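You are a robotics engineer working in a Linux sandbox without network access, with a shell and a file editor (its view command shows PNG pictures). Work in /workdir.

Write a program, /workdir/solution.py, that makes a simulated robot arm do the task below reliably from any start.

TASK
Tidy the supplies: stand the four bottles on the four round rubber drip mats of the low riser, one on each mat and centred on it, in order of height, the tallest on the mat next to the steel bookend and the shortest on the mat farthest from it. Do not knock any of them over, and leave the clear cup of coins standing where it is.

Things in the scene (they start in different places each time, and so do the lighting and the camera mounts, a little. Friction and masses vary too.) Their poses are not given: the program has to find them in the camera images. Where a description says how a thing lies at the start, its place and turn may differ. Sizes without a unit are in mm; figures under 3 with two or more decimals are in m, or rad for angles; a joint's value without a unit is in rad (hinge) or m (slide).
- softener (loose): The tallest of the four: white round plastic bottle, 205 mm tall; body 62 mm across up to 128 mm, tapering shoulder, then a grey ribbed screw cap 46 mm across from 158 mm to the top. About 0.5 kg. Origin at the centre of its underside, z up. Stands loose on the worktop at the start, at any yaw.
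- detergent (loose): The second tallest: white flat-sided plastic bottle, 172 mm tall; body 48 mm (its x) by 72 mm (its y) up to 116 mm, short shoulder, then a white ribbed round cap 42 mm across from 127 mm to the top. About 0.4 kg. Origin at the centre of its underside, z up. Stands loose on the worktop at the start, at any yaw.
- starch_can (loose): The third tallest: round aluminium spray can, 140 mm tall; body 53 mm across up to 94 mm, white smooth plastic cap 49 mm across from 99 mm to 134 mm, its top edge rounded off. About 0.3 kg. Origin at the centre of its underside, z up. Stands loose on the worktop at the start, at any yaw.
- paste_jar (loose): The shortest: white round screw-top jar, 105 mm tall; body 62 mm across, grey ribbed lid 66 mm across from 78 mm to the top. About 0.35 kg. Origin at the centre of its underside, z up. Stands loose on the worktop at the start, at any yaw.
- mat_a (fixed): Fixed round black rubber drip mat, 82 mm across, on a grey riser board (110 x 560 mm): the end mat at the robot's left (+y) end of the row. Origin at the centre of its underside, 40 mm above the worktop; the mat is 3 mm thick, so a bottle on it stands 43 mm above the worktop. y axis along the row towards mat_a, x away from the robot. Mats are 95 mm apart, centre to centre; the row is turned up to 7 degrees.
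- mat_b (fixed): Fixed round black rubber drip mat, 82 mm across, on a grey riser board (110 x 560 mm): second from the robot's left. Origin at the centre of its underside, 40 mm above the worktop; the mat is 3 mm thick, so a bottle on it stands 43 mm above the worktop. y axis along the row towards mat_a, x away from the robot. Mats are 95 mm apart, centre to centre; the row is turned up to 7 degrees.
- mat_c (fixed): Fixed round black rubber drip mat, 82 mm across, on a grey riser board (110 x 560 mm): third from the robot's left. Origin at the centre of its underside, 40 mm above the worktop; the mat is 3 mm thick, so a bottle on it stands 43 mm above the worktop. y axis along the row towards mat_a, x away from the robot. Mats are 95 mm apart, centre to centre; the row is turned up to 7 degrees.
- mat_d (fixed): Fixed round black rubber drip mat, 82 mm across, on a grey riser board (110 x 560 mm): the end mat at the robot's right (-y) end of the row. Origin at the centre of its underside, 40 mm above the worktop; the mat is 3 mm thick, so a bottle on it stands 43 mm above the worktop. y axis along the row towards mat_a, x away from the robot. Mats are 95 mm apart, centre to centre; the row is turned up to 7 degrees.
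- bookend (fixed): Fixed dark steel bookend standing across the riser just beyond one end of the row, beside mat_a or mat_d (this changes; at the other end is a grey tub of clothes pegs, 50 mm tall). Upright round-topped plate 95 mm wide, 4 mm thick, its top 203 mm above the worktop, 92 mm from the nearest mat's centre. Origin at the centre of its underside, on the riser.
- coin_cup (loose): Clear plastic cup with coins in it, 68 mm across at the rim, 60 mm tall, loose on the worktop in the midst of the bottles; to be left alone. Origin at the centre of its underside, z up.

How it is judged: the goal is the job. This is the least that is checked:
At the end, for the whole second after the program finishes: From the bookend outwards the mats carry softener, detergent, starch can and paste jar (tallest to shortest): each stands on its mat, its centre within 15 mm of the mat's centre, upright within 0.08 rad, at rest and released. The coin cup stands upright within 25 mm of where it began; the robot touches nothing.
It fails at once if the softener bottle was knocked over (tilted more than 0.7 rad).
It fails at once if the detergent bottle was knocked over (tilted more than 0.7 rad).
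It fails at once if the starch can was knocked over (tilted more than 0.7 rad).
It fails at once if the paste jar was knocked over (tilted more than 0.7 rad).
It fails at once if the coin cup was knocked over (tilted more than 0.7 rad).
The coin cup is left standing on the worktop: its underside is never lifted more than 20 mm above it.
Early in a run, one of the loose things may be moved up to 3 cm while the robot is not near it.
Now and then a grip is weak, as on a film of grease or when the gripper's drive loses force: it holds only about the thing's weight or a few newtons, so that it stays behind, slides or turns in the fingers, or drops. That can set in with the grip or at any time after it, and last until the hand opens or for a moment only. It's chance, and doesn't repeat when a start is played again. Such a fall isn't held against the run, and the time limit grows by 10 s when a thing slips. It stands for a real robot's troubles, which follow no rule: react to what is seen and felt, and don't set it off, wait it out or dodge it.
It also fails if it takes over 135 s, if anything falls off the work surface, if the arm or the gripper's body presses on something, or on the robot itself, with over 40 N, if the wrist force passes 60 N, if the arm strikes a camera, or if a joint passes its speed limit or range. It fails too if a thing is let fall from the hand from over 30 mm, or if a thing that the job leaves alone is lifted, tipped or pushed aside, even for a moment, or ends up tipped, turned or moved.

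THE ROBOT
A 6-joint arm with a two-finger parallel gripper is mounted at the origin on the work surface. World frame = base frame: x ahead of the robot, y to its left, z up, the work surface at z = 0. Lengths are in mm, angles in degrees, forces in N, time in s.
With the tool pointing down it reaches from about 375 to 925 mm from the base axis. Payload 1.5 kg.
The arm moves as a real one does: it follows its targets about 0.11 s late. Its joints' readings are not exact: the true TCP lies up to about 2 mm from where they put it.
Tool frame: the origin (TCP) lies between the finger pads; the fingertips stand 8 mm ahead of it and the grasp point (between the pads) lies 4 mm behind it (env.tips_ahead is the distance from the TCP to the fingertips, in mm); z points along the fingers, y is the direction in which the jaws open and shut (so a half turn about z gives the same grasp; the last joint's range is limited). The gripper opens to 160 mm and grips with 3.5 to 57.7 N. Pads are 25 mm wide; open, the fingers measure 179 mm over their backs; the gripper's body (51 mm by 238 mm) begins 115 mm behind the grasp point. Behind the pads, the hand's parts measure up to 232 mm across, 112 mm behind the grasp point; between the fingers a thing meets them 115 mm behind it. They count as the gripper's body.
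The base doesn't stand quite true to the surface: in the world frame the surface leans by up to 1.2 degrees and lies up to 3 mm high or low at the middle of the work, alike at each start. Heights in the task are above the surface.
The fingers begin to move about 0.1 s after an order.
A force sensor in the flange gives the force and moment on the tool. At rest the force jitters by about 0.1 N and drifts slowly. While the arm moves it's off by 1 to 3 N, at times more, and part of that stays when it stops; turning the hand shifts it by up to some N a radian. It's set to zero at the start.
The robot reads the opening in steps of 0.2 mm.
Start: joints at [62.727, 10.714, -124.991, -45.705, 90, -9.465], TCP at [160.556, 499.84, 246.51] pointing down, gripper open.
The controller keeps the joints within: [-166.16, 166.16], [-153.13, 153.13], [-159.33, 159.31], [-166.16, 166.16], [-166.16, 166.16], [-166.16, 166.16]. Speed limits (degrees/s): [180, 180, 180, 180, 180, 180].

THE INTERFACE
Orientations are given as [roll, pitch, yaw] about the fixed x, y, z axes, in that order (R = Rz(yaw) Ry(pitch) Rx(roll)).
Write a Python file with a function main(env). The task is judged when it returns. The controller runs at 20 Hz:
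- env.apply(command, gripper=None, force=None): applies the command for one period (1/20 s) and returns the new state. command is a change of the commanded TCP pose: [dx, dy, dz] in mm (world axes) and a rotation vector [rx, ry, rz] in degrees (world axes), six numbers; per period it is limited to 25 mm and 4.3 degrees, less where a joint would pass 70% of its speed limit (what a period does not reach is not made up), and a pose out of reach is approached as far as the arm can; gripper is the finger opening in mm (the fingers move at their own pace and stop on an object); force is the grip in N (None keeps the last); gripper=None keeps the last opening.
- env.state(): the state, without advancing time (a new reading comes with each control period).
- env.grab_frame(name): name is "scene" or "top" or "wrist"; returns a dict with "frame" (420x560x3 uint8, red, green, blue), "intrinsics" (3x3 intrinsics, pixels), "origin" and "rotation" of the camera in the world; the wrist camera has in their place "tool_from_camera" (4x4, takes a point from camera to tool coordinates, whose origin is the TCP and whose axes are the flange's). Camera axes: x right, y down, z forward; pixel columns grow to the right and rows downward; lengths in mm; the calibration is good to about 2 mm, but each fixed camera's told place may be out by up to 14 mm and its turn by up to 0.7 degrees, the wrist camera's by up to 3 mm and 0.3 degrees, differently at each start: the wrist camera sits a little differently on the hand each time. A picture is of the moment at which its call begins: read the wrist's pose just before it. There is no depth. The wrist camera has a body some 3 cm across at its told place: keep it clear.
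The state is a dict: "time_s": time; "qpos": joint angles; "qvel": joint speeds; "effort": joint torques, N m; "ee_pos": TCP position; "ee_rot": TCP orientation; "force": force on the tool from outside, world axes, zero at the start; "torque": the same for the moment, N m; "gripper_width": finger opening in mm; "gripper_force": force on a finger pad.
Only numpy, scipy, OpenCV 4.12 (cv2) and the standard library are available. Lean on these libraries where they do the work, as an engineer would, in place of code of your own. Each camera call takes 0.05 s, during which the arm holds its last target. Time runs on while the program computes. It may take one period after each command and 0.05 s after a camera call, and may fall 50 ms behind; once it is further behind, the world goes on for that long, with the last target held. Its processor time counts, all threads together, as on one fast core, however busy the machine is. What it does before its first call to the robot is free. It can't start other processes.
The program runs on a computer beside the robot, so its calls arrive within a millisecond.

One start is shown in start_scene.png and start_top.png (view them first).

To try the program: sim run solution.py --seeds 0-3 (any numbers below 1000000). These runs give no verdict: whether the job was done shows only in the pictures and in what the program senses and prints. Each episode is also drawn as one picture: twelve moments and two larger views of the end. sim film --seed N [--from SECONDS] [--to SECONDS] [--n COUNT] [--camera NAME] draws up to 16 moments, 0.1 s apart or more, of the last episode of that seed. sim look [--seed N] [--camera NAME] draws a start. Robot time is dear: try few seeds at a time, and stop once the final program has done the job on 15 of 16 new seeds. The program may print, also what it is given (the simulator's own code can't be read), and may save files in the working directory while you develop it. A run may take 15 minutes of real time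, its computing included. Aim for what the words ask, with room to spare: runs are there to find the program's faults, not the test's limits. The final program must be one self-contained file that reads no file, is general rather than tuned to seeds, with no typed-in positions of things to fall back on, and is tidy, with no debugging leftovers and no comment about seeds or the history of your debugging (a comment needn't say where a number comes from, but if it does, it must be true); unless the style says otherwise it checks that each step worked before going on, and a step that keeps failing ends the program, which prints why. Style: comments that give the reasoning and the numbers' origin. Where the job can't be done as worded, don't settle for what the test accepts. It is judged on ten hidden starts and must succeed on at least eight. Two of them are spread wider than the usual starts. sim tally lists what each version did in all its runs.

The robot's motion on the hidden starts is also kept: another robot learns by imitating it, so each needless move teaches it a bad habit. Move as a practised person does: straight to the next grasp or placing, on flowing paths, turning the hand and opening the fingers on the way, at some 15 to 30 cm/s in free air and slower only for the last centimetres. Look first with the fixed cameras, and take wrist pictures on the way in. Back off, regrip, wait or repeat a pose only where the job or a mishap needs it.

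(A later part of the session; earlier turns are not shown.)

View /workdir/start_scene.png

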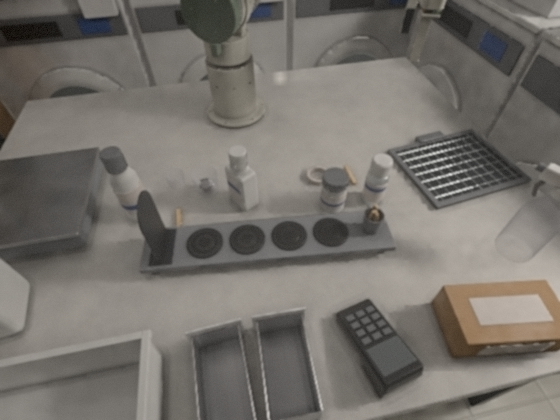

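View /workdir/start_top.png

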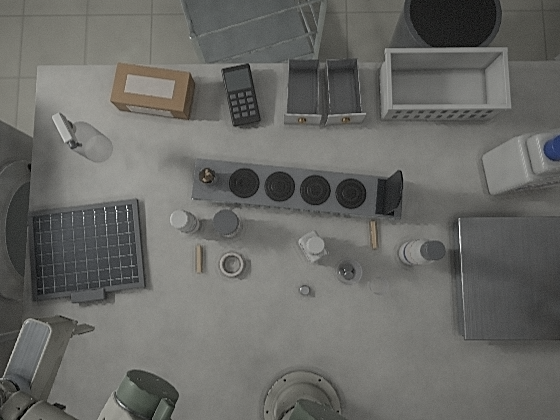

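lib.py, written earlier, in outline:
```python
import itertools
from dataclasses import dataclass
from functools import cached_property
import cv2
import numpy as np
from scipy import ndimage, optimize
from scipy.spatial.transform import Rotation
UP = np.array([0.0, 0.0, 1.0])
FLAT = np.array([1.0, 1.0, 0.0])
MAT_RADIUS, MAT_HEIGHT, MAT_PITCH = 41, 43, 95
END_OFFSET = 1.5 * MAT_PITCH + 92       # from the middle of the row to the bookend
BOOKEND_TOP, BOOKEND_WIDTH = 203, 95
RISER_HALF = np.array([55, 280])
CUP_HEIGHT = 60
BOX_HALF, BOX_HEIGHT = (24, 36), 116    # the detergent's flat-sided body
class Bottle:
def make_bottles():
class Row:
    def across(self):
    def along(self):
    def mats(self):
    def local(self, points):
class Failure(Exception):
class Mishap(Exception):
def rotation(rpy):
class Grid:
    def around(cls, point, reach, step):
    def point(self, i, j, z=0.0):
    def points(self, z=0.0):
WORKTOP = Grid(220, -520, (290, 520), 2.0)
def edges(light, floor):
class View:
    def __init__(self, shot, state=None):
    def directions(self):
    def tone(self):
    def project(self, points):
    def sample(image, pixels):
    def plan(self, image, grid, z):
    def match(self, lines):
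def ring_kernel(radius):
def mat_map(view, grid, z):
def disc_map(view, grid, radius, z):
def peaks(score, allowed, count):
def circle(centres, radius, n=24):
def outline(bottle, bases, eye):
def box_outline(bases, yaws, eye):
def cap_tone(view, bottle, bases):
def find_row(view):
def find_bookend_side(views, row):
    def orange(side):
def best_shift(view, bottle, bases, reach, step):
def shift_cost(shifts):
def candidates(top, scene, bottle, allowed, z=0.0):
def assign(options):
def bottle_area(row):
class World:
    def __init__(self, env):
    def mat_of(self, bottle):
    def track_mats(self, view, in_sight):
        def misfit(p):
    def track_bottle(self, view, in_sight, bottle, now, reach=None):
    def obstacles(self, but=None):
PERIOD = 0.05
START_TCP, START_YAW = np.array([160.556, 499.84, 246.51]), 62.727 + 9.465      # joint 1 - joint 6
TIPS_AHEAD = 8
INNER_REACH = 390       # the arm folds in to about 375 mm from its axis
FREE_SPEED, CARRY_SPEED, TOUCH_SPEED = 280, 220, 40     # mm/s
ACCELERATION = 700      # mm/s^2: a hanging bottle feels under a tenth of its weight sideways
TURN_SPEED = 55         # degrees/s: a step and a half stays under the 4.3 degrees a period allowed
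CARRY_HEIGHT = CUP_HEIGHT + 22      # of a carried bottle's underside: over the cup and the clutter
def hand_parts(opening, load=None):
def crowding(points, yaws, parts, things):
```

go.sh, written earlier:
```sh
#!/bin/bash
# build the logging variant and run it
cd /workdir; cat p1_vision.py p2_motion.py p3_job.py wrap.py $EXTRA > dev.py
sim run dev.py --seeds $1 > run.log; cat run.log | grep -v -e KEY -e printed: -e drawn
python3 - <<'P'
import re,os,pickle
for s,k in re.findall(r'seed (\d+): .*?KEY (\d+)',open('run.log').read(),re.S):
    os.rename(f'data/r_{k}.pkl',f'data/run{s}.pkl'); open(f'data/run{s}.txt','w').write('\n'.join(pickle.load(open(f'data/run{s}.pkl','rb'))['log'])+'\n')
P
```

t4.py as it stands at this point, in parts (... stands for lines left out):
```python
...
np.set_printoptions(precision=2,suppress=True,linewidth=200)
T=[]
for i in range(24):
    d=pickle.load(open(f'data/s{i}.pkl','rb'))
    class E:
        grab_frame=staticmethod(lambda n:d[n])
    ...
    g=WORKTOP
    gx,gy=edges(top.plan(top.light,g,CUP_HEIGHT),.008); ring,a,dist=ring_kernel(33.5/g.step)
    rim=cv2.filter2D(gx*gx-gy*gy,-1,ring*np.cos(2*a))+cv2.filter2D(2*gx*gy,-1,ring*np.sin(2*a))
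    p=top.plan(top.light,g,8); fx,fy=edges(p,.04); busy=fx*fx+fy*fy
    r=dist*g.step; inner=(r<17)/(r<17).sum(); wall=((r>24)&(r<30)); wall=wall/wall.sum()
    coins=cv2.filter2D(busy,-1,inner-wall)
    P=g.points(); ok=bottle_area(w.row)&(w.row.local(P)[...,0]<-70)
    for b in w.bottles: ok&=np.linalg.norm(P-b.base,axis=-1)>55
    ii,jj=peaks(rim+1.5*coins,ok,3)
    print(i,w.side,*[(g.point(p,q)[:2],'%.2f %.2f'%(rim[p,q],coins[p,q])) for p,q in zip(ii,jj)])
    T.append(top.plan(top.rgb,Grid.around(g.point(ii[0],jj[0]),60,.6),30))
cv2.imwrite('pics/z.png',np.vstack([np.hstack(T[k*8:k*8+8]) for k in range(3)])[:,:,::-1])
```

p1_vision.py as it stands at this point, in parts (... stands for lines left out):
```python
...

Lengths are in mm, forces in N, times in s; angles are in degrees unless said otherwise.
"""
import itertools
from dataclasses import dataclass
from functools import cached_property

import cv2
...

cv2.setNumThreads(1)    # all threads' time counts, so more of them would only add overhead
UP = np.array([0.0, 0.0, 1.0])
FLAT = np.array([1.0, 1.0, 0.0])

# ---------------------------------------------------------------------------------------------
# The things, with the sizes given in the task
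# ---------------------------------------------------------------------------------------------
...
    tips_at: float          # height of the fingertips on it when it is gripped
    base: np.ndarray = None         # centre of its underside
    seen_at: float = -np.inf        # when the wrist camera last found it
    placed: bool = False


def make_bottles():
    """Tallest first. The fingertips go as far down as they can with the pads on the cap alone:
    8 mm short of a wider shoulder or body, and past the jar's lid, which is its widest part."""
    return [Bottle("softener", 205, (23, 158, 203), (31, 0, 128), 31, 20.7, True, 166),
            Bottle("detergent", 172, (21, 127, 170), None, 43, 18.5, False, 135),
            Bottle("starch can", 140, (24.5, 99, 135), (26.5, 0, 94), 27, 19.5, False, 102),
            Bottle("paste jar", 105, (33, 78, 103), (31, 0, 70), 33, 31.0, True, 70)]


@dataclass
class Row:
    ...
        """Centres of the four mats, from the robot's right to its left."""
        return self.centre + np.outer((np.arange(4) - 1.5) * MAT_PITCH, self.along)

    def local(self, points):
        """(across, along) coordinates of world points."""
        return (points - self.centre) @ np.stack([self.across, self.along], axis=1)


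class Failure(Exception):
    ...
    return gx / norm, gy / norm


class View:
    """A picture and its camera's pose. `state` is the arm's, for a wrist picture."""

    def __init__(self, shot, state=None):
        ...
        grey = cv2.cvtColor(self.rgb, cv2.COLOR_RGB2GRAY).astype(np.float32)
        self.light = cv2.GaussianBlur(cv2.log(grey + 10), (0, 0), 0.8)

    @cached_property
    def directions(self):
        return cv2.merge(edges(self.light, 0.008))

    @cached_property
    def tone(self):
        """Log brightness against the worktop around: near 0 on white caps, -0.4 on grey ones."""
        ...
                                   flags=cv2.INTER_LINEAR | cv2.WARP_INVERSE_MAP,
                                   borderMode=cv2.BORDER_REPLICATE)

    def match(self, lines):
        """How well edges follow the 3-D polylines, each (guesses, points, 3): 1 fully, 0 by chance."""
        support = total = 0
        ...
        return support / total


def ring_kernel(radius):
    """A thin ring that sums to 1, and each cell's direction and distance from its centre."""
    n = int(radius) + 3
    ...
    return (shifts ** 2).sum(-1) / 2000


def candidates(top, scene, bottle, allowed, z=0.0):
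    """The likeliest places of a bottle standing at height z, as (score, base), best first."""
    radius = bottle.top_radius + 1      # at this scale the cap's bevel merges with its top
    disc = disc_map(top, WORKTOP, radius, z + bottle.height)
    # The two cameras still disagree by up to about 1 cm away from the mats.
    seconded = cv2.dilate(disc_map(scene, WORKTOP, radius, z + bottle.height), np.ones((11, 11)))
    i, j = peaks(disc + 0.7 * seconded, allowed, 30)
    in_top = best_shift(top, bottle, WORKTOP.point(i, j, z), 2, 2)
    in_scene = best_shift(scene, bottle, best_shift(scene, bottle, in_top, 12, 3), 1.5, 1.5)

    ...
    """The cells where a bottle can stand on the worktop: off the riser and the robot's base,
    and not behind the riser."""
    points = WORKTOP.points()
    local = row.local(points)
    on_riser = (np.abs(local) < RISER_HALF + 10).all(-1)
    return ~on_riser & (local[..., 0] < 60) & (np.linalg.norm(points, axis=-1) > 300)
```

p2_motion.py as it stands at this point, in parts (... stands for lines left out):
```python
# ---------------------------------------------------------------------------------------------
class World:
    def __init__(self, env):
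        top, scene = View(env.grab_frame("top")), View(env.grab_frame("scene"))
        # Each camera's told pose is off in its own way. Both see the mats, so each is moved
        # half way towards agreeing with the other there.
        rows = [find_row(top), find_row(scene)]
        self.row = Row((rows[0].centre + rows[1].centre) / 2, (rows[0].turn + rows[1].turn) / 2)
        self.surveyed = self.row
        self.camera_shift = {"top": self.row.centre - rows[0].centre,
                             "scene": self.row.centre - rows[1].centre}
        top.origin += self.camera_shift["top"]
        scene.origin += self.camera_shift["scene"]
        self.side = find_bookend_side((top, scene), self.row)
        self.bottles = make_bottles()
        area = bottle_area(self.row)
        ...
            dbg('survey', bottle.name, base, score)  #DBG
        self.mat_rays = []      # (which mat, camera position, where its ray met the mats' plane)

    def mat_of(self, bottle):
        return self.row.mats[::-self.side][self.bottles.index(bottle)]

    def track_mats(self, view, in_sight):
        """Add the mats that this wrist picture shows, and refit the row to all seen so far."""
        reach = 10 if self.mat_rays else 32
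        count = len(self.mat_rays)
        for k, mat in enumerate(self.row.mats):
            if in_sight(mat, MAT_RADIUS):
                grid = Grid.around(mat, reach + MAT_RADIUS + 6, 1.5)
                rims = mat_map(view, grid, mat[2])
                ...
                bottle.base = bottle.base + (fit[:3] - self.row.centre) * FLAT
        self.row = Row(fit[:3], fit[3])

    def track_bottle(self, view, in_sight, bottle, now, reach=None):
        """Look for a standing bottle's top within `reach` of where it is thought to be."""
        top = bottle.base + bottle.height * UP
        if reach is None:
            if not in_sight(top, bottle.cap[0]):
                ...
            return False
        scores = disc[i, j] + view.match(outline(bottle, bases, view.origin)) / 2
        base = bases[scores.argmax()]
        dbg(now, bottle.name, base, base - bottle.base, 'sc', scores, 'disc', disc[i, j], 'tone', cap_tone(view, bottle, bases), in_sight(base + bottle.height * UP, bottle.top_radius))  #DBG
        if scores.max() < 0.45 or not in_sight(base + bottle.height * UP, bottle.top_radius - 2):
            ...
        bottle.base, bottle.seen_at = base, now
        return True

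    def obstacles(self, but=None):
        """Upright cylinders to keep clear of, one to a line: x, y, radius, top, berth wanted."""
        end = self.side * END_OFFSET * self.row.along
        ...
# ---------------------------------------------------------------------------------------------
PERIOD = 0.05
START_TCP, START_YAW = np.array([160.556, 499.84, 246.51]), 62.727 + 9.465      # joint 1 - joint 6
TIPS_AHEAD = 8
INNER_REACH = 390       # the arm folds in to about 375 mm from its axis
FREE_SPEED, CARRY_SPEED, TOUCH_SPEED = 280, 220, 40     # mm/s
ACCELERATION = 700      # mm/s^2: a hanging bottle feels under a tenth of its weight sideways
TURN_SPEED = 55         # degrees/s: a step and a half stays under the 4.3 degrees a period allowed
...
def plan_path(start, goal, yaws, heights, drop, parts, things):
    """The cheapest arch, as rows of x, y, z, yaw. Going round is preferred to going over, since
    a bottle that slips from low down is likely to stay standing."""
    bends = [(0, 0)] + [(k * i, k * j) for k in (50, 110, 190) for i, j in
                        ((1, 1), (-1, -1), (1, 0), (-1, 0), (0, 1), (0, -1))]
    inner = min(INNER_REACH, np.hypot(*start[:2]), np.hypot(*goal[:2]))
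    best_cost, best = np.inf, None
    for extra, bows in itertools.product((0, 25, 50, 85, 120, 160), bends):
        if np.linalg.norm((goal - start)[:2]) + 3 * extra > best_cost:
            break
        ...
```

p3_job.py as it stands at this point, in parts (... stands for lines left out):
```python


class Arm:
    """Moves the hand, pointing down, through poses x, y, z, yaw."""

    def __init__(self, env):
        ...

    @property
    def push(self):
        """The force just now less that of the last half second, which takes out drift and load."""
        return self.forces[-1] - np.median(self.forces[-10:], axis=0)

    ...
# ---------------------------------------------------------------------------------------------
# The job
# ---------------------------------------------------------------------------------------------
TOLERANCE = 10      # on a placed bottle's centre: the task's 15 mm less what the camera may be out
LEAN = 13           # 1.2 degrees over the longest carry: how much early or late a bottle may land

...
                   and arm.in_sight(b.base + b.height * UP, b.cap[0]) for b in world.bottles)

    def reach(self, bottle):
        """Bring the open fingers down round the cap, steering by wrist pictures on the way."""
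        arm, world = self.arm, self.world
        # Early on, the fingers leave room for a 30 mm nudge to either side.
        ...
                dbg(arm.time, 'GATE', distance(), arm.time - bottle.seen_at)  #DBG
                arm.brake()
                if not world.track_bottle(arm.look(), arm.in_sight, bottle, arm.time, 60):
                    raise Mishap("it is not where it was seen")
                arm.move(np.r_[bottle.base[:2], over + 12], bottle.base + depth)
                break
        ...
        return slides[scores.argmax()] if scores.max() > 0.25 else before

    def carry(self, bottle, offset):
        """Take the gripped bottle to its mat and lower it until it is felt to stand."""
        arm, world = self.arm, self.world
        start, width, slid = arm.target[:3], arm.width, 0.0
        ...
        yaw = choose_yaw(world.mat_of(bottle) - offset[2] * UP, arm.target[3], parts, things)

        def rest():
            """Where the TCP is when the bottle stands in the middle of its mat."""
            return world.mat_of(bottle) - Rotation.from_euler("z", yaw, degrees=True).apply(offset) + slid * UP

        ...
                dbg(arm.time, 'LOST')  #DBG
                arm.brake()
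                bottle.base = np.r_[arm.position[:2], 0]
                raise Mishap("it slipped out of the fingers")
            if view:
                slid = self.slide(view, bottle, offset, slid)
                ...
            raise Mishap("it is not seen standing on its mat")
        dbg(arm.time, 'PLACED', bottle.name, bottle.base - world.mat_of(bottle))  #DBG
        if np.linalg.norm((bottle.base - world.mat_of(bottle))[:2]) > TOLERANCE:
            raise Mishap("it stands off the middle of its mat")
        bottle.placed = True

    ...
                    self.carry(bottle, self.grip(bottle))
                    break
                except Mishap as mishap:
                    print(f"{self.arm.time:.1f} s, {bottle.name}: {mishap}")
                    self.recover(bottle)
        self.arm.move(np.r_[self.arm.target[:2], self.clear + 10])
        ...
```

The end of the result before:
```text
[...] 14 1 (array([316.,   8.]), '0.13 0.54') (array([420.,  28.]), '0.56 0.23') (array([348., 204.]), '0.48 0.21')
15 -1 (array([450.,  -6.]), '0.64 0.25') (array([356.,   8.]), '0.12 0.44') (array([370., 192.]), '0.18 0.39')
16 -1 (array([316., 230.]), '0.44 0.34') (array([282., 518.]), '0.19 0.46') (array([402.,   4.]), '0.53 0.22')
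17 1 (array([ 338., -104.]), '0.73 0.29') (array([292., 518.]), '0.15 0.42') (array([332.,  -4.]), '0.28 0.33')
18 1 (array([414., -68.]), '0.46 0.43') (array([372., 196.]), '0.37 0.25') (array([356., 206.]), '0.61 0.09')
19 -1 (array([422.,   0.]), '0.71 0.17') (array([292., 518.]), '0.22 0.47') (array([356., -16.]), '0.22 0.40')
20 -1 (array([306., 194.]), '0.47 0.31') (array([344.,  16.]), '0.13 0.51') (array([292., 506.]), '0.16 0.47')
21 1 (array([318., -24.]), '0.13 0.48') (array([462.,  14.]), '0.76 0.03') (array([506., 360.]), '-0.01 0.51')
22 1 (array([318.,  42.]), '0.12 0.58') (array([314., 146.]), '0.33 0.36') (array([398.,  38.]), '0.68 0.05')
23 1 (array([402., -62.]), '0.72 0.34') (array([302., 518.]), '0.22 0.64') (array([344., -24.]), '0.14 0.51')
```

```bash
cd /workdir; python3 - <<'E'
s=open('t4.py').read()
a=s.index("    p=top.plan");b=s.index("    P=g")
s=s[:a]+'''    fx,fy=edges(top.plan(top.light,g,CUP_HEIGHT),.08)
    r=dist*g.step; wall=((r>26)&(r<37)); wall=wall/wall.sum()
    coins=cv2.GaussianBlur(np.minimum(np.abs(top.plan(top.tone,g,8)),.3),(0,0),4)*2-cv2.filter2D(fx*fx+fy*fy,-1,wall)*2
'''+s[b:]
s=s.replace("rim+1.5*coins,ok,3","rim+coins,ok,1").replace("    print(i,w.side,","    i2,j2=peaks(rim+coins,ok&(np.linalg.norm(P-g.point(ii[0],jj[0]),axis=-1)>40),1); ii=np.r_[ii,i2];jj=np.r_[jj,j2]\n    print(i,w.side,")
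open('t4.py','w').write(s)
E
python3 t4.py
```

```text
0 -1 (array([462.,  12.]), '0.67 0.14') (array([332.,   0.]), '0.24 0.45')
1 -1 (array([428.,  68.]), '0.77 0.14') (array([360., 298.]), '0.36 0.48')
2 1 (array([418.,  76.]), '0.50 0.28') (array([482., 180.]), '0.25 0.43')
3 1 (array([368.,  80.]), '0.75 0.17') (array([476., -94.]), '0.29 0.43')
4 -1 (array([464., -42.]), '0.54 0.24') (array([462., 186.]), '0.40 0.33')
5 1 (array([414.,  -6.]), '0.72 0.05') (array([ 228., -466.]), '0.21 0.54')
6 1 (array([420., -24.]), '0.75 0.31') (array([318., 220.]), '0.49 0.25')
7 1 (array([448.,  28.]), '0.63 0.19') (array([ 458., -452.]), '0.17 0.50')
8 -1 (array([502., -12.]), '0.61 0.38') (array([316.,  -6.]), '0.24 0.45')
9 -1 (array([478.,  38.]), '0.73 0.24') (array([476., 116.]), '0.46 0.39')
10 -1 (array([406., -34.]), '0.76 0.26') (array([ 422., -444.]), '0.31 0.46')
11 -1 (array([390., -50.]), '0.53 0.23') (array([464., 124.]), '0.33 0.41')
12 1 (array([410., -30.]), '0.68 0.31') (array([498., 128.]), '0.30 0.47')
13 -1 (array([516.,   6.]), '0.74 0.19') (array([374., 146.]), '0.43 0.44')
14 1 (array([ 388., -174.]), '0.43 0.43') (array([538.,  54.]), '0.44 0.37')
15 -1 (array([446.,  -6.]), '0.68 0.29') (array([ 346., -280.]), '0.21 0.43')
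16 -1 (array([ 416., -174.]), '0.41 0.43') (array([ 542., -276.]), '0.33 0.51')
17 1 (array([ 338., -104.]), '0.73 0.29') (array([330.,  -4.]), '0.30 0.51')
18 1 (array([338.,  20.]), '0.53 0.32') (array([406., -74.]), '0.51 0.24')
19 -1 (array([420.,   8.]), '0.79 0.12') (array([ 484., -134.]), '0.24 0.42')
20 -1 (array([484.,  20.]), '0.71 0.21') (array([ 438., -204.]), '0.28 0.39')
21 1 (array([460.,  18.]), '0.78 0.21') (array([430., 156.]), '0.33 0.49')
22 1 (array([394.,  42.]), '0.75 0.14') (array([562., 266.]), '0.29 0.51')
23 1 (array([402., -62.]), '0.72 0.19') (array([ 532., -384.]), '0.35 0.47')
```

```bash
cd /workdir; cat > t4.py <<'E'
from lib import *
import pickle,time
GT=[(462,12),(428,68),(418,80),(368,80),(464,-42),(414,-6),(420,-24),(448,28),(502,-12),(478,38),(406,-34),(390,-50),(410,-30),(516,6),(410,20),(448,-4),(406,8),(338,-104),(408,-72),(420,8),(484,20),(460,16),(394,42),(402,-62)]
F=[]
for i in range(24):
    d=pickle.load(open(f'data/s{i}.pkl','rb'))
    class E:
        grab_frame=staticmethod(lambda n:d[n])
    w=World(E); top=View(d['top']); top.origin+=w.camera_shift['top']
    g=WORKTOP
    p=top.plan(top.light,g,CUP_HEIGHT)
    gx,gy=edges(p,.008); ring,a,dist=ring_kernel(33.5/g.step)
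    rim=cv2.filter2D(gx*gx-gy*gy,-1,ring*np.cos(2*a))+cv2.filter2D(2*gx*gy,-1,ring*np.sin(2*a))
    coins=cv2.GaussianBlur(np.minimum(np.abs(top.plan(top.tone,g,8)),.4),(0,0),5)
    fx,fy=edges(p,.08); wall=cv2.filter2D(fx*fx+fy*fy,-1,ring)
    fx,fy=edges(top.plan(top.light,g,8),.02); busy=cv2.GaussianBlur(fx*fx+fy*fy,(0,0),4)
    P=g.points(); ok=bottle_area(w.row)&(w.row.local(P)[...,0]<-70)
    for b in w.bottles: ok&=np.linalg.norm(P-b.base,axis=-1)>55
    near=np.linalg.norm(P[...,:2]-GT[i],axis=-1)
    f=np.stack([rim,coins,wall,busy],-1); F.append((f[ok&(near<14)],f[ok&(near>30)]))
R=[]
for w in itertools.product([1],[0,.5,1,2],[0,-.5,-1,-1.5,-2],[0,.3,.6,1]):
    m=np.sort([(a@w).max()-(b@w).max() for a,b in F]); R.append((m[:3].mean(),w,m[:4].round(2)))
for r in sorted(R,key=lambda r:-r[0])[:8]: print(r)
E
python3 t4.py
```

```text
(np.float64(0.0173760771751403), (1, 0.5, -1, 0.6), array([-0.01,  0.03,  0.03,  0.04]))
(np.float64(0.00977665086587265), (1, 0, -1, 0.6), array([-0.01,  0.02,  0.03,  0.03]))
(np.float64(0.006739944219589196), (1, 0, -1, 0.3), array([-0.02,  0.  ,  0.04,  0.05]))
(np.float64(0.004491522908210681), (1, 1, -1, 0.6), array([-0.01,  0.01,  0.02,  0.04]))
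(np.float64(0.004457881053288741), (1, 0, -1.5, 0.3), array([-0.02, -0.02,  0.05,  0.06]))
(np.float64(0.0038130124409993713), (1, 0, -1.5, 0.6), array([-0.01, -0.  ,  0.02,  0.03]))
(np.float64(0.003163537879784887), (1, 0.5, -1.5, 0.6), array([-0.02,  0.01,  0.02,  0.04]))
(np.float64(0.002779168883959423), (1, 0.5, -1, 0.3), array([-0.03, -0.02,  0.06,  0.06]))
```

```bash
cd /workdir; python3 - <<'E'
s=open('p1_vision.py').read()
s=s.replace("import itertools\n","import itertools\nfrom collections import deque\n").replace("import cached_property","import cached_property, partial")
a=s.index("class View:"); b=s.index("    @cached_property\n    def tone")
s=s[:a]+'''class View:
    """A picture, and the pose of the camera that took it."""

    def __init__(self, shot, R, origin):
        self.rgb, self.K, self.R, self.origin = shot["frame"], np.asarray(shot["intrinsics"]), R, origin
        grey = cv2.cvtColor(self.rgb, cv2.COLOR_RGB2GRAY).astype(np.float32)
        self.light = cv2.GaussianBlur(cv2.log(grey + 10), (0, 0), 0.8)

    @classmethod
    def fixed(cls, env, name):
        shot = env.grab_frame(name)
        return cls(shot, rotation(shot["rotation"]).as_matrix(), np.array(shot["origin"], float))

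    @cached_property
    def directions(self):
        return doubled(*edges(self.light, 0.008))

'''+s[b:]
s=s.replace('''class View:
''','''def doubled(x, y):
    """Vectors with their angles doubled, so that an edge counts the same whichever side is lighter."""
    return np.stack([x * x - y * y, 2 * x * y], axis=-1)


class View:
''')
a=s.index("    def match("); b=s.index("def ring_kernel")
s=s[:a]+'''    def match(self, lines, directions=None):
        """How well edges follow the 3-D polylines, each (guesses, points, 3): 1 fully, 0 by chance."""
        directions = self.directions if directions is None else directions
        support = total = 0
        for line in lines:
            pixels = self.project(line)
            t = np.diff(pixels, axis=-2)
            length = np.hypot(t[..., 0], t[..., 1]) + 1e-6
            seen = self.sample(directions, pixels[..., 1:, :] - t / 2)
            # A gradient is square to its edge, and so opposite to it once the angles are doubled.
            support = support - ((seen * doubled(t[..., 0], t[..., 1])).sum(-1) / length).sum(-1)
            total = total + length.sum(-1)
        return support / total


class WristCamera:
    """The wrist camera at one state of the arm."""

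    def __init__(self, shot, state):
        self.K, self.mount = np.asarray(shot["intrinsics"]), np.asarray(shot["tool_from_camera"])
        self.hand, self.tcp = rotation(state["ee_rot"]).as_matrix(), np.array(state["ee_pos"])
        self.jaws, self.time = state["gripper_width"], state["time_s"]

    def in_sight(self, centre, radius):
        """Whether a level circle is in the picture and not behind the hand."""
        eye = self.mount[:3, 3]
        rays = (circle(centre, radius, 12) - self.tcp) @ self.hand - eye
        pixels = rays @ self.mount[:3, :3] @ self.K.T
        pixels = pixels[:, :2] / pixels[:, 2:]
        if not ((pixels > 4) & (pixels < (556, 376))).all():    # the hand's body fills rows 380 on
            return False
        passes = eye + rays[:, None] * np.linspace(0.2, 1, 60)[:, None]
        outward = np.abs(passes[..., 1]) - self.jaws / 2
        in_finger = ((np.abs(passes[..., 0]) < 14) & (outward > 0) & (outward < 14)
                     & (passes[..., 2] < TIPS_AHEAD + 2))
        return in_finger.any(axis=1).sum() <= 1


class WristView(WristCamera, View):
    def __init__(self, shot, state):
        WristCamera.__init__(self, shot, state)
        View.__init__(self, shot, self.hand @ self.mount[:3, :3], self.tcp + self.hand @ self.mount[:3, 3])


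'''+s[b:]
s=s.replace('''FLAT = np.array([1.0, 1.0, 0.0])
''','''FLAT = np.array([1.0, 1.0, 0.0])
TIPS_AHEAD = 8          # from the TCP to the fingertips
''')
s=s.replace('''    def local(self, points):
        """(across, along) coordinates of world points."""
        return (points - self.centre) @ np.stack([self.across, self.along], axis=1)
''','''    def on_riser(self, points, margin=0):
        local = (points - self.centre) @ np.stack([self.across, self.along], axis=1)
        return (np.abs(local) < RISER_HALF + margin).all(-1)
''')
s=s.replace('''    local = row.local(points)
    on_riser = (np.abs(local) < RISER_HALF + 10).all(-1)
    return ~on_riser & (local[..., 0] < 60) & (np.linalg.norm(points, axis=-1) > 300)
''','''    behind = (points - row.centre) @ row.across > 60
    return ~row.on_riser(points, 10) & ~behind & (np.linalg.norm(points, axis=-1) > 300)
''')
s=s.replace('''    placed: bool = False

''','''    placed: bool = False

    @property
    def top(self):
        return self.base + self.height * UP

    @property
    def grip_point(self):
        """Where the TCP is when it is gripped."""
        return self.base + (self.tips_at + TIPS_AHEAD) * UP

''',1)
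s=s.replace("def candidates(top, scene, bottle, allowed, z=0.0):","def candidates(top, scene, bottle, allowed):").replace("a bottle standing at height z, as","a bottle standing on the worktop, as").replace("z + bottle.height","bottle.height").replace("WORKTOP.point(i, j, z), 2, 2","WORKTOP.point(i, j), 2, 2")
open('p1_vision.py','w').write(s)

s=open('p2_motion.py').read()
s=s.replace('View(env.grab_frame("top")), View(env.grab_frame("scene"))','View.fixed(env, "top"), View.fixed(env, "scene")')
s=s.replace('''        self.camera_shift = {"top": self.row.centre - rows[0].centre,
                             "scene": self.row.centre - rows[1].centre}
        top.origin += self.camera_shift["top"]
        scene.origin += self.camera_shift["scene"]
''','''        self.row_in_scene = rows[1]
        top.origin += self.row.centre - rows[0].centre
        scene.origin += self.row.centre - rows[1].centre
''')
s=s.replace("def track_mats(self, view, in_sight):","def track_mats(self, view):").replace("if in_sight(mat, MAT_RADIUS)","if view.in_sight(mat, MAT_RADIUS)")
s=s.replace("    def mat_of(self, bottle):\n        return self.row.mats[","    def mat_of(self, bottle, row=None):\n        return (row or self.row).mats[")
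a=s.index("    def track_bottle"); b=s.index("    def obstacles")
s=s[:a]+'''    def find_standing(self, view, bottle, near, reach):
        """Look for a bottle standing within `reach` of `near`, at that height, and note it if it
        is there. Returns whether it is."""
        grid = Grid.around(near, reach + bottle.top_radius + 5, 1.0)
        disc, points = disc_map(view, grid, bottle.top_radius, near[2] + bottle.height), grid.points(near[2])
        supported = self.row.on_riser(points) == (near[2] > MAT_HEIGHT / 2)
        i, j = peaks(disc, supported & (np.linalg.norm(points - near, axis=-1) < reach), 6)
        if not len(i):
            return False
        bases = points[i, j]
        # True tops score 0.5 to 0.95. Of the rest only other caps and the mats' rings reach 0.45.
        scores = disc[i, j] + view.match(outline(bottle, bases, view.origin)) / 2
        # Against the worktop, white tops measure about 0, grey ones -0.4 and the mats -1.
        rings = view.project(circle(bases + bottle.height * UP, 0.7 * bottle.top_radius, 12))
        tones = np.percentile(view.sample(view.light, rings), 80, axis=1) - np.percentile(view.light[::8, ::8], 75)
        dbg(view.time, bottle.name, bases[scores.argmax()], bases[scores.argmax()] - near, 'sc', scores[:3], 'tone', tones[:3])  #DBG
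        for k in np.argsort(-scores):
            top = bases[k] + bottle.height * UP
            other_cap = any(np.linalg.norm(view.project(b.top) - view.project(top)) < 15
                            for b in self.bottles if b is not bottle)
            if (scores[k] > 0.45 and tones[k] > (-0.75 if bottle.grey_cap else -0.4) and not other_cap
                    and view.in_sight(top, bottle.top_radius - 3)):
                bottle.base, bottle.seen_at = bases[k], view.time
                return True
        return False

    def track_bottle(self, view, bottle):
        if view.in_sight(bottle.top, bottle.cap[0]):
            # It may have been nudged by 30 mm, and the survey may be out by nearly as much.
            self.find_standing(view, bottle, bottle.base, 55 if bottle.seen_at < 0 else 38)

'''+s[b:]
s=s.replace("TIPS_AHEAD = 8\n","").replace("280, 220, 40 ","280, 190, 30 ")
s=s.replace('''    bends = [(0, 0)] + [(k * i, k * j) for k in (50, 110, 190) for i, j in
                        ((1, 1), (-1, -1), (1, 0), (-1, 0), (0, 1), (0, -1))]
''','''    bends = [(i, j) for i, j in itertools.product((0, 60, -60, 130, -130, 220, -220), repeat=2)
             if i * j >= 0]
''').replace("(0, 25, 50, 85, 120, 160), bends","(0, 30, 65, 105, 150), bends")
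open('p2_motion.py','w').write(s)
E
cat > p3_job.py <<'E'


# ---------------------------------------------------------------------------------------------
# The arm
# ---------------------------------------------------------------------------------------------
GRIP_FORCE = 45     # at 25 N the softener could pivot on its cap when the carry jolted it
BUMP_FORCE = 20     # well over the 10 N by which the reading can jump in free motion


class Bump(Mishap):
    """The hand, or what it holds, met something."""


class Arm:
    """Moves the hand, pointing down, through poses x, y, z, yaw."""

    def __init__(self, env):
        self.env, self.state = env, env.state()
        # Commands are changes to the commanded pose, which starts as the task says. The first
        # reading lies some mm from it, until the arm moves.
        self.target, self.step = np.r_[START_TCP, START_YAW], np.zeros(4)
        self.opening, self.squeeze = 160, GRIP_FORCE
        self.forces = deque([np.array(self.state["force"])], maxlen=10)
        self.shot, self.looked_at = env.grab_frame("wrist"), -np.inf

    @property
    def time(self):
        return self.state["time_s"]

    @property
    def position(self):
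        return np.array(self.state["ee_pos"])

    @property
    def width(self):
        return self.state["gripper_width"]

    @property
    def camera(self):
        return WristCamera(self.shot, self.state)

    @property
    def push(self):
        """The force just now less that of the last half second, which takes out drift and load."""
        return self.forces[-1] - np.median(self.forces, axis=0)

    def command(self, pose):
        step = pose - self.target
        self.step = step / max(1, np.linalg.norm(step[:3]) / 24, abs(step[3]) / 4.2)
        self.state = self.env.apply(np.r_[self.step[:3], 0, 0, self.step[3]], self.opening, self.squeeze)
        self.target = self.target + self.step
        self.forces.append(np.array(self.state["force"]))

    def wait(self, seconds, until=lambda: False):
        """Hold still for `seconds`, or `until` something is so."""
        for _ in range(round(seconds / PERIOD)):
            if until():
                break
            self.command(self.target)

    def brake(self):
        for share in (0.7, 0.6, 0.4, 0):
            self.command(self.target + share * self.step)

    def look(self):
        self.state = self.env.state()
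        self.shot, self.looked_at = self.env.grab_frame("wrist"), self.time
        return WristView(self.shot, self.state)

    def follow(self, path, speed, creep=0, shift=None, wants_picture=None):
        """Run along a path, yielding after each period: a picture if `wants_picture()`, else None.
        `shift()` is how far the goal has moved since the path was planned; it is eased in."""
        times, poses = schedule(path, speed, creep)
        t, offset, rate = 0.0, np.zeros(3), np.zeros(3)
        while True:
            wanted = shift() if shift else offset
            if t >= times[-1] and np.linalg.norm(wanted - offset) < 1.5:
                return
            # Critically damped, at 8 rad/s.
            rate += np.clip(64 * (wanted - offset) - 16 * rate, -ACCELERATION, ACCELERATION) * PERIOD
            offset = offset + rate * PERIOD
            # A picture holds the target for a second period, so the steps either side are longer.
            picture = wants_picture is not None and wants_picture()
            t += PERIOD * (1.5 if picture else 1)
            self.command(np.array([np.interp(t, times, column) for column in poses.T]) + np.r_[offset, 0])
            t += PERIOD / 2 * picture
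            yield self.look() if picture else None
            if np.linalg.norm(self.push) > BUMP_FORCE:
                self.command(np.r_[self.position, self.target[3]])
                raise Bump("the hand met something")

    def path_through(self, *points):
        """Straight lines from here through the points, keeping the yaw."""
        return np.array([self.target] + [np.r_[point, self.target[3]] for point in points])

    def run(self, path, speed=FREE_SPEED):
        for _ in self.follow(path, speed):
            pass

    def rise_to(self, z):
        if z > self.target[2]:
            self.run(self.path_through(np.r_[self.target[:2], z]))

    def close(self, force=GRIP_FORCE):
        self.opening, self.squeeze = 0, force
        self.wait(1.2, lambda: self.state["gripper_force"] > 0.8 * force)

    def open(self, opening):
        """Let go; the fingers finish opening while the arm moves on."""
        self.opening, free = opening, min(self.width + 12, opening - 2)
        self.wait(1.0, lambda: self.width > free)

    def touching(self):
        """Whether what is being lowered has come to stand. If so, the arm stops there."""
        # The hanging weight, 3 N or more, goes first. Above a creep the reading is too rough for that.
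        creeping = np.linalg.norm(self.step[:3]) < 1.3 * TOUCH_SPEED * PERIOD and self.time - self.looked_at > 0.2
        if self.push[2] < (3.5 if creeping else 10):
            return False
        # A jolt is over a period later, while a contact pressed by 1 mm is still felt.
        self.command(np.r_[self.target[:2], max(self.position[2] - 1, self.target[2]), self.target[3]])
        return self.push[2] > 2


# ---------------------------------------------------------------------------------------------
# The job
# ---------------------------------------------------------------------------------------------
TOLERANCE = 10      # on a placed bottle's centre: the task's 15 mm less what the camera may be out
LEAN = np.tan(np.radians(1.2))      # of the worktop, at most
ATTEMPTS = 6        # for each bottle


@dataclass
class Hold:
    """How a bottle sits in the fingers."""
    width: float
    ahead: float        # of its axis from the TCP, along the pads towards the camera
    origin: np.ndarray  # the TCP when the fingers closed
    level: float        # what it stood on then: 0 or MAT_HEIGHT
    slid: float = 0.0


def heading(yaw):
    return np.array([np.cos(np.radians(yaw)), np.sin(np.radians(yaw)), 0.0])


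def slide_seen(view, bottle, hold):
    """How far the bottle has slid down through the fingers, from where its top now appears."""
    top = view.tcp + view.hand @ [hold.ahead, 0, bottle.tips_at + TIPS_AHEAD - bottle.height]
    grid = Grid.around(top, bottle.top_radius + 10, 1.0)
    on_axis = np.linalg.norm(grid.points(top[2]) - top, axis=-1) < 2.5
    slides = np.arange(0, bottle.height - bottle.tips_at, 4.0)
    scores = np.array([disc_map(view, grid, bottle.top_radius, top[2] - s)[on_axis].max() for s in slides])
    dbg(view.time, 'slide', slides[scores.argmax()], scores)  #DBG
    # The best fit wanders by up to 6 mm with no slide at all, so it must clearly beat those.
    return slides[scores.argmax()] if scores.max() > max(scores[:2].max() + 0.1, 0.2) else hold.slid


class Job:
    def __init__(self, env):
        self.env, self.arm, self.world = env, Arm(env), World(env)
        self.hold = None        # set while the fingers hold a bottle
        self.clear = 0.0        # the TCP height that frees the fingers from what they are round
        self.chores = deque()   # work on pictures, done a piece each period so the arm never stalls

    def study(self, view, bottle):
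        """Queue the work on a picture taken while dealing with `bottle`."""
        if view:
            self.chores.append(partial(self.world.track_mats, view))
            self.chores.extend(partial(self.world.track_bottle, view, other)
                               for other in self.world.bottles if other is not bottle and not other.placed
                               and view.in_sight(other.top, other.cap[0]))
        elif self.chores:
            self.chores.popleft()()

    def mats_wanted(self, sightings):
        """Whether the mats have been seen fewer times than that, and a picture now would show one."""
        return (len(self.world.mat_rays) < sightings and self.arm.time - self.arm.looked_at > 0.4
                and any(self.arm.camera.in_sight(mat, MAT_RADIUS) for mat in self.world.row.mats))

    def reach(self, bottle):
        """Bring the open fingers down round the cap, steering by wrist pictures on the way."""
        arm, world = self.arm, self.world
        # Early on, the fingers leave room for a 30 mm nudge to either side.
        opening = 2 * bottle.cap[0] + (64 if bottle is world.bottles[0] else 40)
        planned, over = bottle.grip_point, bottle.top[2] + TIPS_AHEAD   # the tips level with its top

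        def distance():
            return np.linalg.norm((bottle.base - arm.target[:3])[:2])

        def wants_picture():
            return arm.target[2] > over + 10 and (self.mats_wanted(10) or (
                distance() < 160 and arm.time - arm.looked_at > 0.2 and arm.time - bottle.seen_at > 0.4
                and arm.camera.in_sight(bottle.top, bottle.cap[0])))

        if distance() < 20 and arm.target[2] < over - 5:    # still round it, after a mishap
            return
        parts, things = hand_parts(opening), world.obstacles(but=bottle)
        yaw = choose_yaw(planned, arm.target[3], parts, things)
        # It comes in 55 mm over the top, which leaves time to see it and correct the aim.
        leave = max(self.clear, arm.target[2])
        arrive = over + 55 if distance() > 50 else np.clip(leave, over + 15, over + 55)
        path = plan_path(arm.target[:3], planned, (arm.target[3], yaw), (leave, arrive),
                         over + 12 - planned[2], parts, things)
        aim = bottle.base
        for view in arm.follow(path, FREE_SPEED, 0, lambda: bottle.grip_point - planned, wants_picture):
            if view:
                world.track_bottle(view, bottle)
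            self.study(view, bottle)
            if arm.position[2] > self.clear - 25:
                arm.opening, self.clear = opening, 0.0
            # The fingers go down past the top only if it was seen a moment ago, and between them.
            if not self.clear and arm.step[2] < 0 and over + 8 < arm.target[2] < over + 28 and distance() < 60:
                if arm.time - bottle.seen_at > 1.5 or distance() > 16:
                    dbg(arm.time, 'GATE', distance(), arm.time - bottle.seen_at)  #DBG
                    arm.brake()
                    if not world.find_standing(arm.look(), bottle, bottle.base, 60):
                        raise Mishap("it is not where it was seen")
                    arm.run(arm.path_through(np.r_[bottle.base[:2], over + 12], bottle.grip_point))
                    break
        self.clear = over + 30

    def grip(self, bottle):
        """Close on the cap, and check by sight and by the opening that it sits well."""
        arm, world, opening = self.arm, self.world, self.arm.opening
        # It may have been nudged at the last moment.
        if not world.find_standing(arm.look(), bottle, bottle.base, 38):
            dbg(arm.time, 'UNSEEN before grip')  #DBG
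        miss = bottle.grip_point - arm.target[:3]
        if np.linalg.norm(miss) > 5:
            dbg(arm.time, 'SHIFT', miss)  #DBG
            arm.run(arm.path_through(bottle.grip_point))
        arm.close()
        if not world.find_standing(arm.look(), bottle, bottle.base, 30):
            dbg(arm.time, 'UNSEEN after grip')  #DBG
        ahead = (bottle.base - arm.position) @ heading(arm.target[3])
        dbg(arm.time, 'gripped', bottle.name, arm.width, arm.state['gripper_force'], ahead, arm.target[3])  #DBG
        # On the caps the opening reads up to 3 mm under their size. The pads are 25 mm wide.
        if abs(arm.width + 1.5 - 2 * bottle.cap[0]) > 3.5 or abs(ahead) > 8:
            arm.open(opening)
            raise Mishap("the cap is not well between the pads")
        self.hold = Hold(arm.width, ahead, arm.position, MAT_HEIGHT * (bottle.base[2] > MAT_HEIGHT / 2))

    def check_held(self, bottle):
        if self.arm.width < self.hold.width - 6:
            self.hold, bottle.base = None, self.arm.position * FLAT
            self.arm.opening = 2 * bottle.cap[0] + 64
            self.arm.brake()
            raise Mishap("it slipped out of the fingers")

    def let_go(self, bottle, base):
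        """Open the fingers on a bottle that should now stand at `base`, and see that it does."""
        self.arm.open(2 * bottle.cap[0] + 28)
        self.hold, bottle.base = None, base
        self.clear = bottle.top[2] + TIPS_AHEAD + 30
        if not self.world.find_standing(self.arm.look(), bottle, base, 35):
            raise Mishap("it is not seen standing where it was set down")

    def put_back(self, bottle):
        """Lower a bottle that is slipping to where it stood, for a fresh grip."""
        arm = self.arm
        arm.brake()
        above = np.r_[self.hold.origin[:2], min(arm.target[2], self.hold.origin[2] + self.hold.slid + 8)]
        for _ in arm.follow(arm.path_through(above, self.hold.origin), 80, self.hold.slid + 8):
            self.check_held(bottle)
            if arm.touching():
                break
        self.let_go(bottle, bottle.base)

    def carry(self, bottle):
        """Take the gripped bottle to its mat and lower it until it is felt to stand."""
        arm, world, hold = self.arm, self.world, self.hold
        standing = hold.origin[2] - hold.level      # the TCP's height with it on the worktop
        things = world.obstacles(but=bottle)
        yaw = choose_yaw(world.mat_of(bottle) * FLAT + (standing + MAT_HEIGHT) * UP, arm.target[3],
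                         hand_parts(2 * bottle.cap[0] + 28), things)

        def rest():
            """Where the TCP is when the bottle stands in the middle of its mat."""
            return (world.mat_of(bottle) * FLAT - hold.ahead * heading(yaw)
                    + (standing + MAT_HEIGHT + hold.slid) * UP)

        def distance(point):
            return np.linalg.norm((point - arm.position)[:2])

        # The worktop's lean makes it land early or late, so it creeps over that much and 3 mm more.
        planned, way = rest(), np.linalg.norm((rest() - hold.origin)[:2])
        doubt = 3 + LEAN * way
        height = planned[2] + 15 if way < 40 else standing + hold.slid + CARRY_HEIGHT
        path = plan_path(arm.target[:3], planned, (arm.target[3], yaw), (max(height, arm.target[2]), height),
                         doubt + 3, hand_parts(hold.width, bottle), things)
        path = np.vstack([path, path[-1] - [0, 0, doubt + 8, 0]])

        # Each picture jolts the bottle a little, so there are few: as it leaves the ground, before
        # it comes over the riser, and when its weight jumps as it does in a slide.
        due = [lambda: arm.position[2] > hold.origin[2] + 10, lambda: distance(rest()) < 130]

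        def wants_picture():
            if arm.time - arm.looked_at < 0.3 or distance(rest()) < 12 and arm.step[2] < 0:
                return False
            if due and due[0]():
                return bool(due.pop(0))
            return self.mats_wanted(6) or distance(hold.origin) > 25 and abs(arm.push[2]) > 3.5

        for view in arm.follow(path, CARRY_SPEED, 2 * doubt + 8, lambda: rest() - planned, wants_picture):
            self.check_held(bottle)
            if view:
                hold.slid = slide_seen(view, bottle, hold)
            self.study(view, bottle)
            # Further on, the mat is the nearest place known to be clear, so the carry goes on.
            if (hold.slid or arm.state["gripper_force"] < 0.7 * GRIP_FORCE) and distance(hold.origin) < 15 < way:
                dbg(arm.time, 'WEAK', hold.slid, arm.state['gripper_force'])  #DBG
                self.put_back(bottle)
                raise Mishap("the grip was weak")
            if distance(rest()) < 12 and arm.step[2] < 0 and arm.touching():
                break
        else:
            dbg('NO TOUCH')  #DBG
        dbg(arm.time, 'touch', bottle.name, arm.position - rest(), doubt, rest(), arm.push, arm.width, arm.state['gripper_force'])  #DBG
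        self.let_go(bottle, world.mat_of(bottle))
        dbg(arm.time, 'PLACED', bottle.name, bottle.base - world.mat_of(bottle))  #DBG
        if np.linalg.norm(bottle.base - world.mat_of(bottle)) > TOLERANCE:
            raise Mishap("it stands off the middle of its mat")
        bottle.placed = True

    def find_again(self, bottle):
        arm, world = self.arm, self.world
        near = bottle.base * FLAT
        def standing(view, near, reach):
            return any(world.find_standing(view, bottle, near + z * UP, reach) for z in (0, MAT_HEIGHT))
        arm.wait(0.3)
        if standing(arm.look(), near, 45):
            return
        arm.opening = 160
        arm.rise_to(330)
        self.clear = 0
        arm.wait(1)
        if standing(arm.look(), near, 150):
            return
        raise Failure("lost")

    def put_away(self, bottle):
        for attempt in range(ATTEMPTS):
            try:
                if not self.hold:
                    if attempt and self.arm.time - bottle.seen_at > 0.5:
                        self.find_again(bottle)
                    self.reach(bottle)
                    self.grip(bottle)
                self.carry(bottle)
                return
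            except Mishap as mishap:
                print(f"{self.arm.time:.1f} s, {bottle.name}: {mishap}")
                self.chores.clear()
                if isinstance(mishap, Bump):
                    self.arm.rise_to(self.arm.target[2] + 40)
        raise Failure(f"the {bottle.name} could not be put away in {ATTEMPTS} tries")

    def run(self):
        for bottle in self.world.bottles:
            self.put_away(bottle)
        self.arm.rise_to(self.clear + 10)
        print([np.round((b.base - self.world.mat_of(b))[:2], 1).tolist() for b in self.world.bottles])  #DBG


def main(env):
    try:
        Job(env).run()
    except (Failure, Mishap) as reason:
        print(f"Stopped: {reason}")
E
cat > gaps.py <<'E'
import pickle,sys,numpy as np
for k in sys.argv[1:]:
    d=pickle.load(open(f'data/run{k}.pkl','rb')); t=np.array([s['time_s'] for c,g,s in d['steps']]); v=np.array([np.linalg.norm(c[:3]) for c,g,s in d['steps']]); dt=np.diff(t)
    print(k,'pics',len(d['shots']),'gaps',[(round(t[i],1),round(dt[i],2),round(v[i])) for i in np.nonzero(dt>.125)[0]].__repr__().replace('np.float64',''))
E
./go.sh 0-5; grep -E "grip|touch|GATE|SHIFT|WEAK|NO T|PLACED" data/run[0-5].txt; python3 gaps.py 0 1 2 3 4 5
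```

```text
seed 0: ran (28.1 s, 0.65 s of it while the program computed)
  peaks (forces smoothed over 0.04 s; joint_speed as a share of its limit): {'wrist_N': 34.71, 'joint_speed': 0.34}
    12.7 s, detergent: the grip was weak
    [[1.5, -1.2], [-6.8, -0.0], [-0.0, -2.0], [2.0, 1.0]]
seed 1: ran (31.3 s, 0.6 s of it while the program computed)
  peaks (forces smoothed over 0.04 s; joint_speed as a share of its limit): {'wrist_N': 26.79, 'joint_speed': 0.29}
    4.8 s, softener: the cap is not well between the pads
    [[-2.1, -1.2], [-1.9, -2.0], [-1.0, 0.0], [0.0, 3.0]]
seed 2: ran (24.82 s, 0.82 s of it while the program computed)
  peaks (forces smoothed over 0.04 s; joint_speed as a share of its limit): {'wrist_N': 29.01, 'joint_speed': 0.38}
    [[-1.2, -0.9], [0.1, 1.4], [-8.0, -1.8], [-4.0, 1.0]]
seed 3: ran (27.36 s, 0.56 s of it while the program computed)
  peaks (forces smoothed over 0.04 s; joint_speed as a share of its limit): {'wrist_N': 18.98, 'joint_speed': 0.32}
    10.7 s, detergent: the grip was weak
    [[-0.5, -2.3], [0.2, -0.1], [1.0, -1.0], [1.0, -3.0]]
seed 4: ran (27.09 s, 0.79 s of it while the program computed)
  peaks (forces smoothed over 0.04 s; joint_speed as a share of its limit): {'wrist_N': 18.27, 'joint_speed': 0.32}
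    [[-0.4, -3.4], [-1.0, -1.1], [-2.0, -2.0], [-2.0, -4.0]]
seed 5: ran (32.33 s, 0.83 s of it while the program computed)
  peaks (forces smoothed over 0.04 s; joint_speed as a share of its limit): {'wrist_N': 27.77, 'joint_speed': 0.39}
    [[2.2, -0.8], [2.1, -0.9], [1.0, -2.9], [-3.0, -1.0]]
6 run
data/run0.txt:5.65 gripped softener 43.36 44.90 0.57 72.19
data/run0.txt:8.90 touch softener [ 1.19 -0.49  2.93] 10.71 [ 619.13 -118.19  217.41] [-14.46   3.95  27.68] 43.36 44.79
data/run0.txt:9.10 PLACED softener [ 1. -1.  0.]
data/run0.txt:11.85 gripped detergent 39.40 44.96 -1.20 72.19
data/run0.txt:12.00 WEAK 0.00 25.25
data/run0.txt:13.10 gripped detergent 39.40 45.19 -1.28 72.19
data/run0.txt:15.25 touch detergent [-1.07 -0.98  9.57] 7.68 [630.05 -21.89 186.73] [-21.9    3.35  40.93] 39.40 45.97
data/run0.txt:15.45 PLACED detergent [-7. -0.  0.]
data/run0.txt:18.15 gripped starch can 48.51 45.31 0.37 72.19
data/run0.txt:20.55 touch starch can [1.29 1.34 3.53] 7.17 [640.09  70.98 153.94] [-15.59   0.91  25.37] 48.31 45.00
data/run0.txt:20.75 PLACED starch can [ 0. -2.  0.]
data/run0.txt:23.45 gripped paste jar 63.36 45.00 -0.17 82.19
data/run0.txt:25.55 touch paste jar [0.87 0.14 1.53] 6.05 [650.92 165.89 121.81] [-7.37 -1.11  9.71] 63.36 44.93
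data/run0.txt:25.75 PLACED paste jar [2. 1. 0.]
data/run1.txt:4.55 gripped softener 39.80 42.33 -21.15 72.19
data/run1.txt:6.75 gripped softener 43.56 44.70 -0.15 72.19
data/run1.txt:8.65 touch softener [ 0.21 -0.03  2.12] 5.94 [632.64 -28.87 217.28] [-11.14   1.29  18.44] 43.36 44.45
data/run1.txt:8.85 PLACED softener [-2. -1.  0.]
data/run1.txt:12.05 gripped detergent 39.40 44.81 0.56 72.19
data/run1.txt:15.00 touch detergent [1.67 0.58 5.1 ] 9.49 [621.88  65.04 186.8 ] [-13.71  -0.53  25.14] 39.40 44.62
data/run1.txt:15.20 PLACED detergent [-2. -2.  0.]
data/run1.txt:17.85 gripped starch can 48.31 45.18 -1.53 72.19
data/run1.txt:19.65 touch starch can [0.65 0.8  1.89] 5.60 [611.67 161.44 153.99] [-13.14  -0.77  23.5 ] 48.11 44.61
data/run1.txt:19.85 PLACED starch can [-1.  0.  0.]
data/run1.txt:23.65 gripped paste jar 63.16 44.96 -0.37 72.19
data/run1.txt:28.75 touch paste jar [ 1.24  1.   -3.73] 14.58 [600.56 254.71 121.75] [-15.36  -4.63  26.95] 63.16 44.85
data/run1.txt:28.95 PLACED paste jar [0. 3. 0.]
data/run2.txt:3.92 gripped softener 43.36 45.00 0.06 72.19
data/run2.txt:6.72 touch softener [2.29 1.2  4.12] 8.62 [630.05  54.13 217.26] [-12.88   0.72  27.98] 43.36 45.21
data/run2.txt:6.92 PLACED softener [-1. -1.  0.]
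data/run2.txt:9.57 gripped detergent 39.40 44.98 -0.03 72.19
data/run2.txt:11.77 touch detergent [ 1.37 -0.    1.53] 6.67 [620.81 -40.08 186.79] [-16.56   3.03  29.5 ] 39.20 45.15
data/run2.txt:11.97 PLACED detergent [0. 1. 0.]
data/run2.txt:14.87 gripped starch can 48.11 45.16 -2.62 42.19
data/run2.txt:17.27 touch starch can [-0.91  0.77  4.89] 7.70 [ 612.73 -132.67  153.86] [-3.94  2.25  8.54] 48.11 45.01
data/run2.txt:17.47 PLACED starch can [-8. -2.  0.]
data/run2.txt:20.12 gripped paste jar 63.36 45.00 0.27 52.19
data/run2.txt:22.32 touch paste jar [-2.42  0.97  3.39] 7.51 [ 601.38 -229.71  121.93] [-4.21  2.57  6.15] 63.36 44.99
data/run2.txt:22.52 PLACED paste jar [-4.  1.  0.]
data/run3.txt:3.26 gripped softener 43.36 44.96 0.30 72.19
data/run3.txt:6.41 touch softener [0.71 0.52 6.53] 10.85 [657.69  68.86 217.63] [-6.48  1.14 11.89] 43.36 44.81
data/run3.txt:6.61 PLACED softener [-1. -2.  0.]
data/run3.txt:9.71 gripped detergent 39.40 44.93 -0.20 72.19
data/run3.txt:9.91 WEAK 0.00 16.49
data/run3.txt:11.11 gripped detergent 39.40 45.20 0.84 72.19
data/run3.txt:14.06 touch detergent [ 1.43 -0.69  0.47] 9.18 [659.18 -26.45 186.97] [-6.58  0.58 15.61] 39.20 45.00
data/run3.txt:14.26 PLACED detergent [0. 0. 0.]
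data/run3.txt:16.91 gripped starch can 48.11 45.34 -1.76 82.19
data/run3.txt:18.81 touch starch can [ 0.68 -0.21  2.49] 5.83 [ 661.54 -118.81  153.93] [-11.11   3.74  23.79] 48.11 44.67
data/run3.txt:19.01 PLACED starch can [ 1. -1.  0.]
data/run3.txt:21.86 gripped paste jar 63.36 45.00 -0.07 87.19
data/run3.txt:24.86 touch paste jar [ 1.13 -0.79  5.17] 9.45 [ 663.32 -215.47  121.79] [-12.85   8.04  25.28] 63.36 44.85
data/run3.txt:25.06 PLACED paste jar [ 1. -3.  0.]
data/run4.txt:4.49 GATE 16.40 0.00
data/run4.txt:6.34 gripped softener 43.36 44.90 0.20 72.19
data/run4.txt:8.59 touch softener [ 0.56 -1.73  2.61] 6.90 [ 581.11 -242.09  217.41] [-11.34   5.11  24.28] 43.36 44.72
data/run4.txt:8.79 PLACED softener [-1. -3.  0.]
data/run4.txt:11.49 gripped detergent 39.40 44.95 0.72 72.19
data/run4.txt:13.49 touch detergent [ 0.48 -0.22  1.84] 6.07 [ 589.79 -147.82  186.85] [-10.16   4.07  22.62] 39.40 44.82
data/run4.txt:13.69 PLACED detergent [-1. -1.  0.]
data/run4.txt:16.34 gripped starch can 48.51 45.33 0.62 72.19
data/run4.txt:18.34 touch starch can [-0.85  0.3   3.48] 6.86 [599.23 -53.07 153.84] [ 0.46 -0.38  2.23] 48.31 44.97
data/run4.txt:18.54 PLACED starch can [-2. -2.  0.]
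data/run4.txt:21.69 UNSEEN after grip
data/run4.txt:21.69 gripped paste jar 63.36 45.00 2.43 72.19
data/run4.txt:24.59 touch paste jar [1.36 0.51 4.52] 9.30 [608.09  39.75 121.83] [-4.83  1.85 10.93] 63.36 44.99
data/run4.txt:24.79 PLACED paste jar [-2. -4.  0.]
data/run5.txt:5.88 gripped softener 43.36 44.90 -0.39 72.19
data/run5.txt:10.43 touch softener [ 1.01 -0.23  1.29] 15.03 [665.61 134.36 217.34] [-8.03 -0.93 19.43] 43.36 44.77
data/run5.txt:10.63 PLACED softener [ 2. -1.  0.]
data/run5.txt:13.83 gripped detergent 39.40 44.95 -0.04 72.19
data/run5.txt:16.83 touch detergent [2.58 0.05 0.72] 9.43 [660.7   38.99 186.69] [-19.06   0.74  33.42] 39.20 45.04
data/run5.txt:17.03 PLACED detergent [ 2. -1.  0.]
data/run5.txt:19.98 gripped starch can 48.31 45.31 -0.03 72.19
data/run5.txt:23.98 touch starch can [ 1.54 -0.19  5.33] 10.94 [655.9  -55.92 153.75] [-14.07   3.21  30.45] 48.11 44.92
data/run5.txt:24.18 PLACED starch can [ 1. -3.  0.]
data/run5.txt:27.13 gripped paste jar 63.36 45.00 -1.82 32.19
data/run5.txt:29.83 touch paste jar [-1.76  0.62  4.36] 8.81 [ 652.27 -149.46  121.88] [-0.95 -0.23  3.61] 63.16 45.00
data/run5.txt:30.03 PLACED paste jar [-3. -1.  0.]
0 pics 40 gaps [((12.7), (0.15), 0)]
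1 pics 40 gaps []
2 pics 40 gaps []
3 pics 41 gaps [((10.7), (0.15), 0), ((23.8), (0.15), 14)]
4 pics 39 gaps []
5 pics 37 gaps []
```

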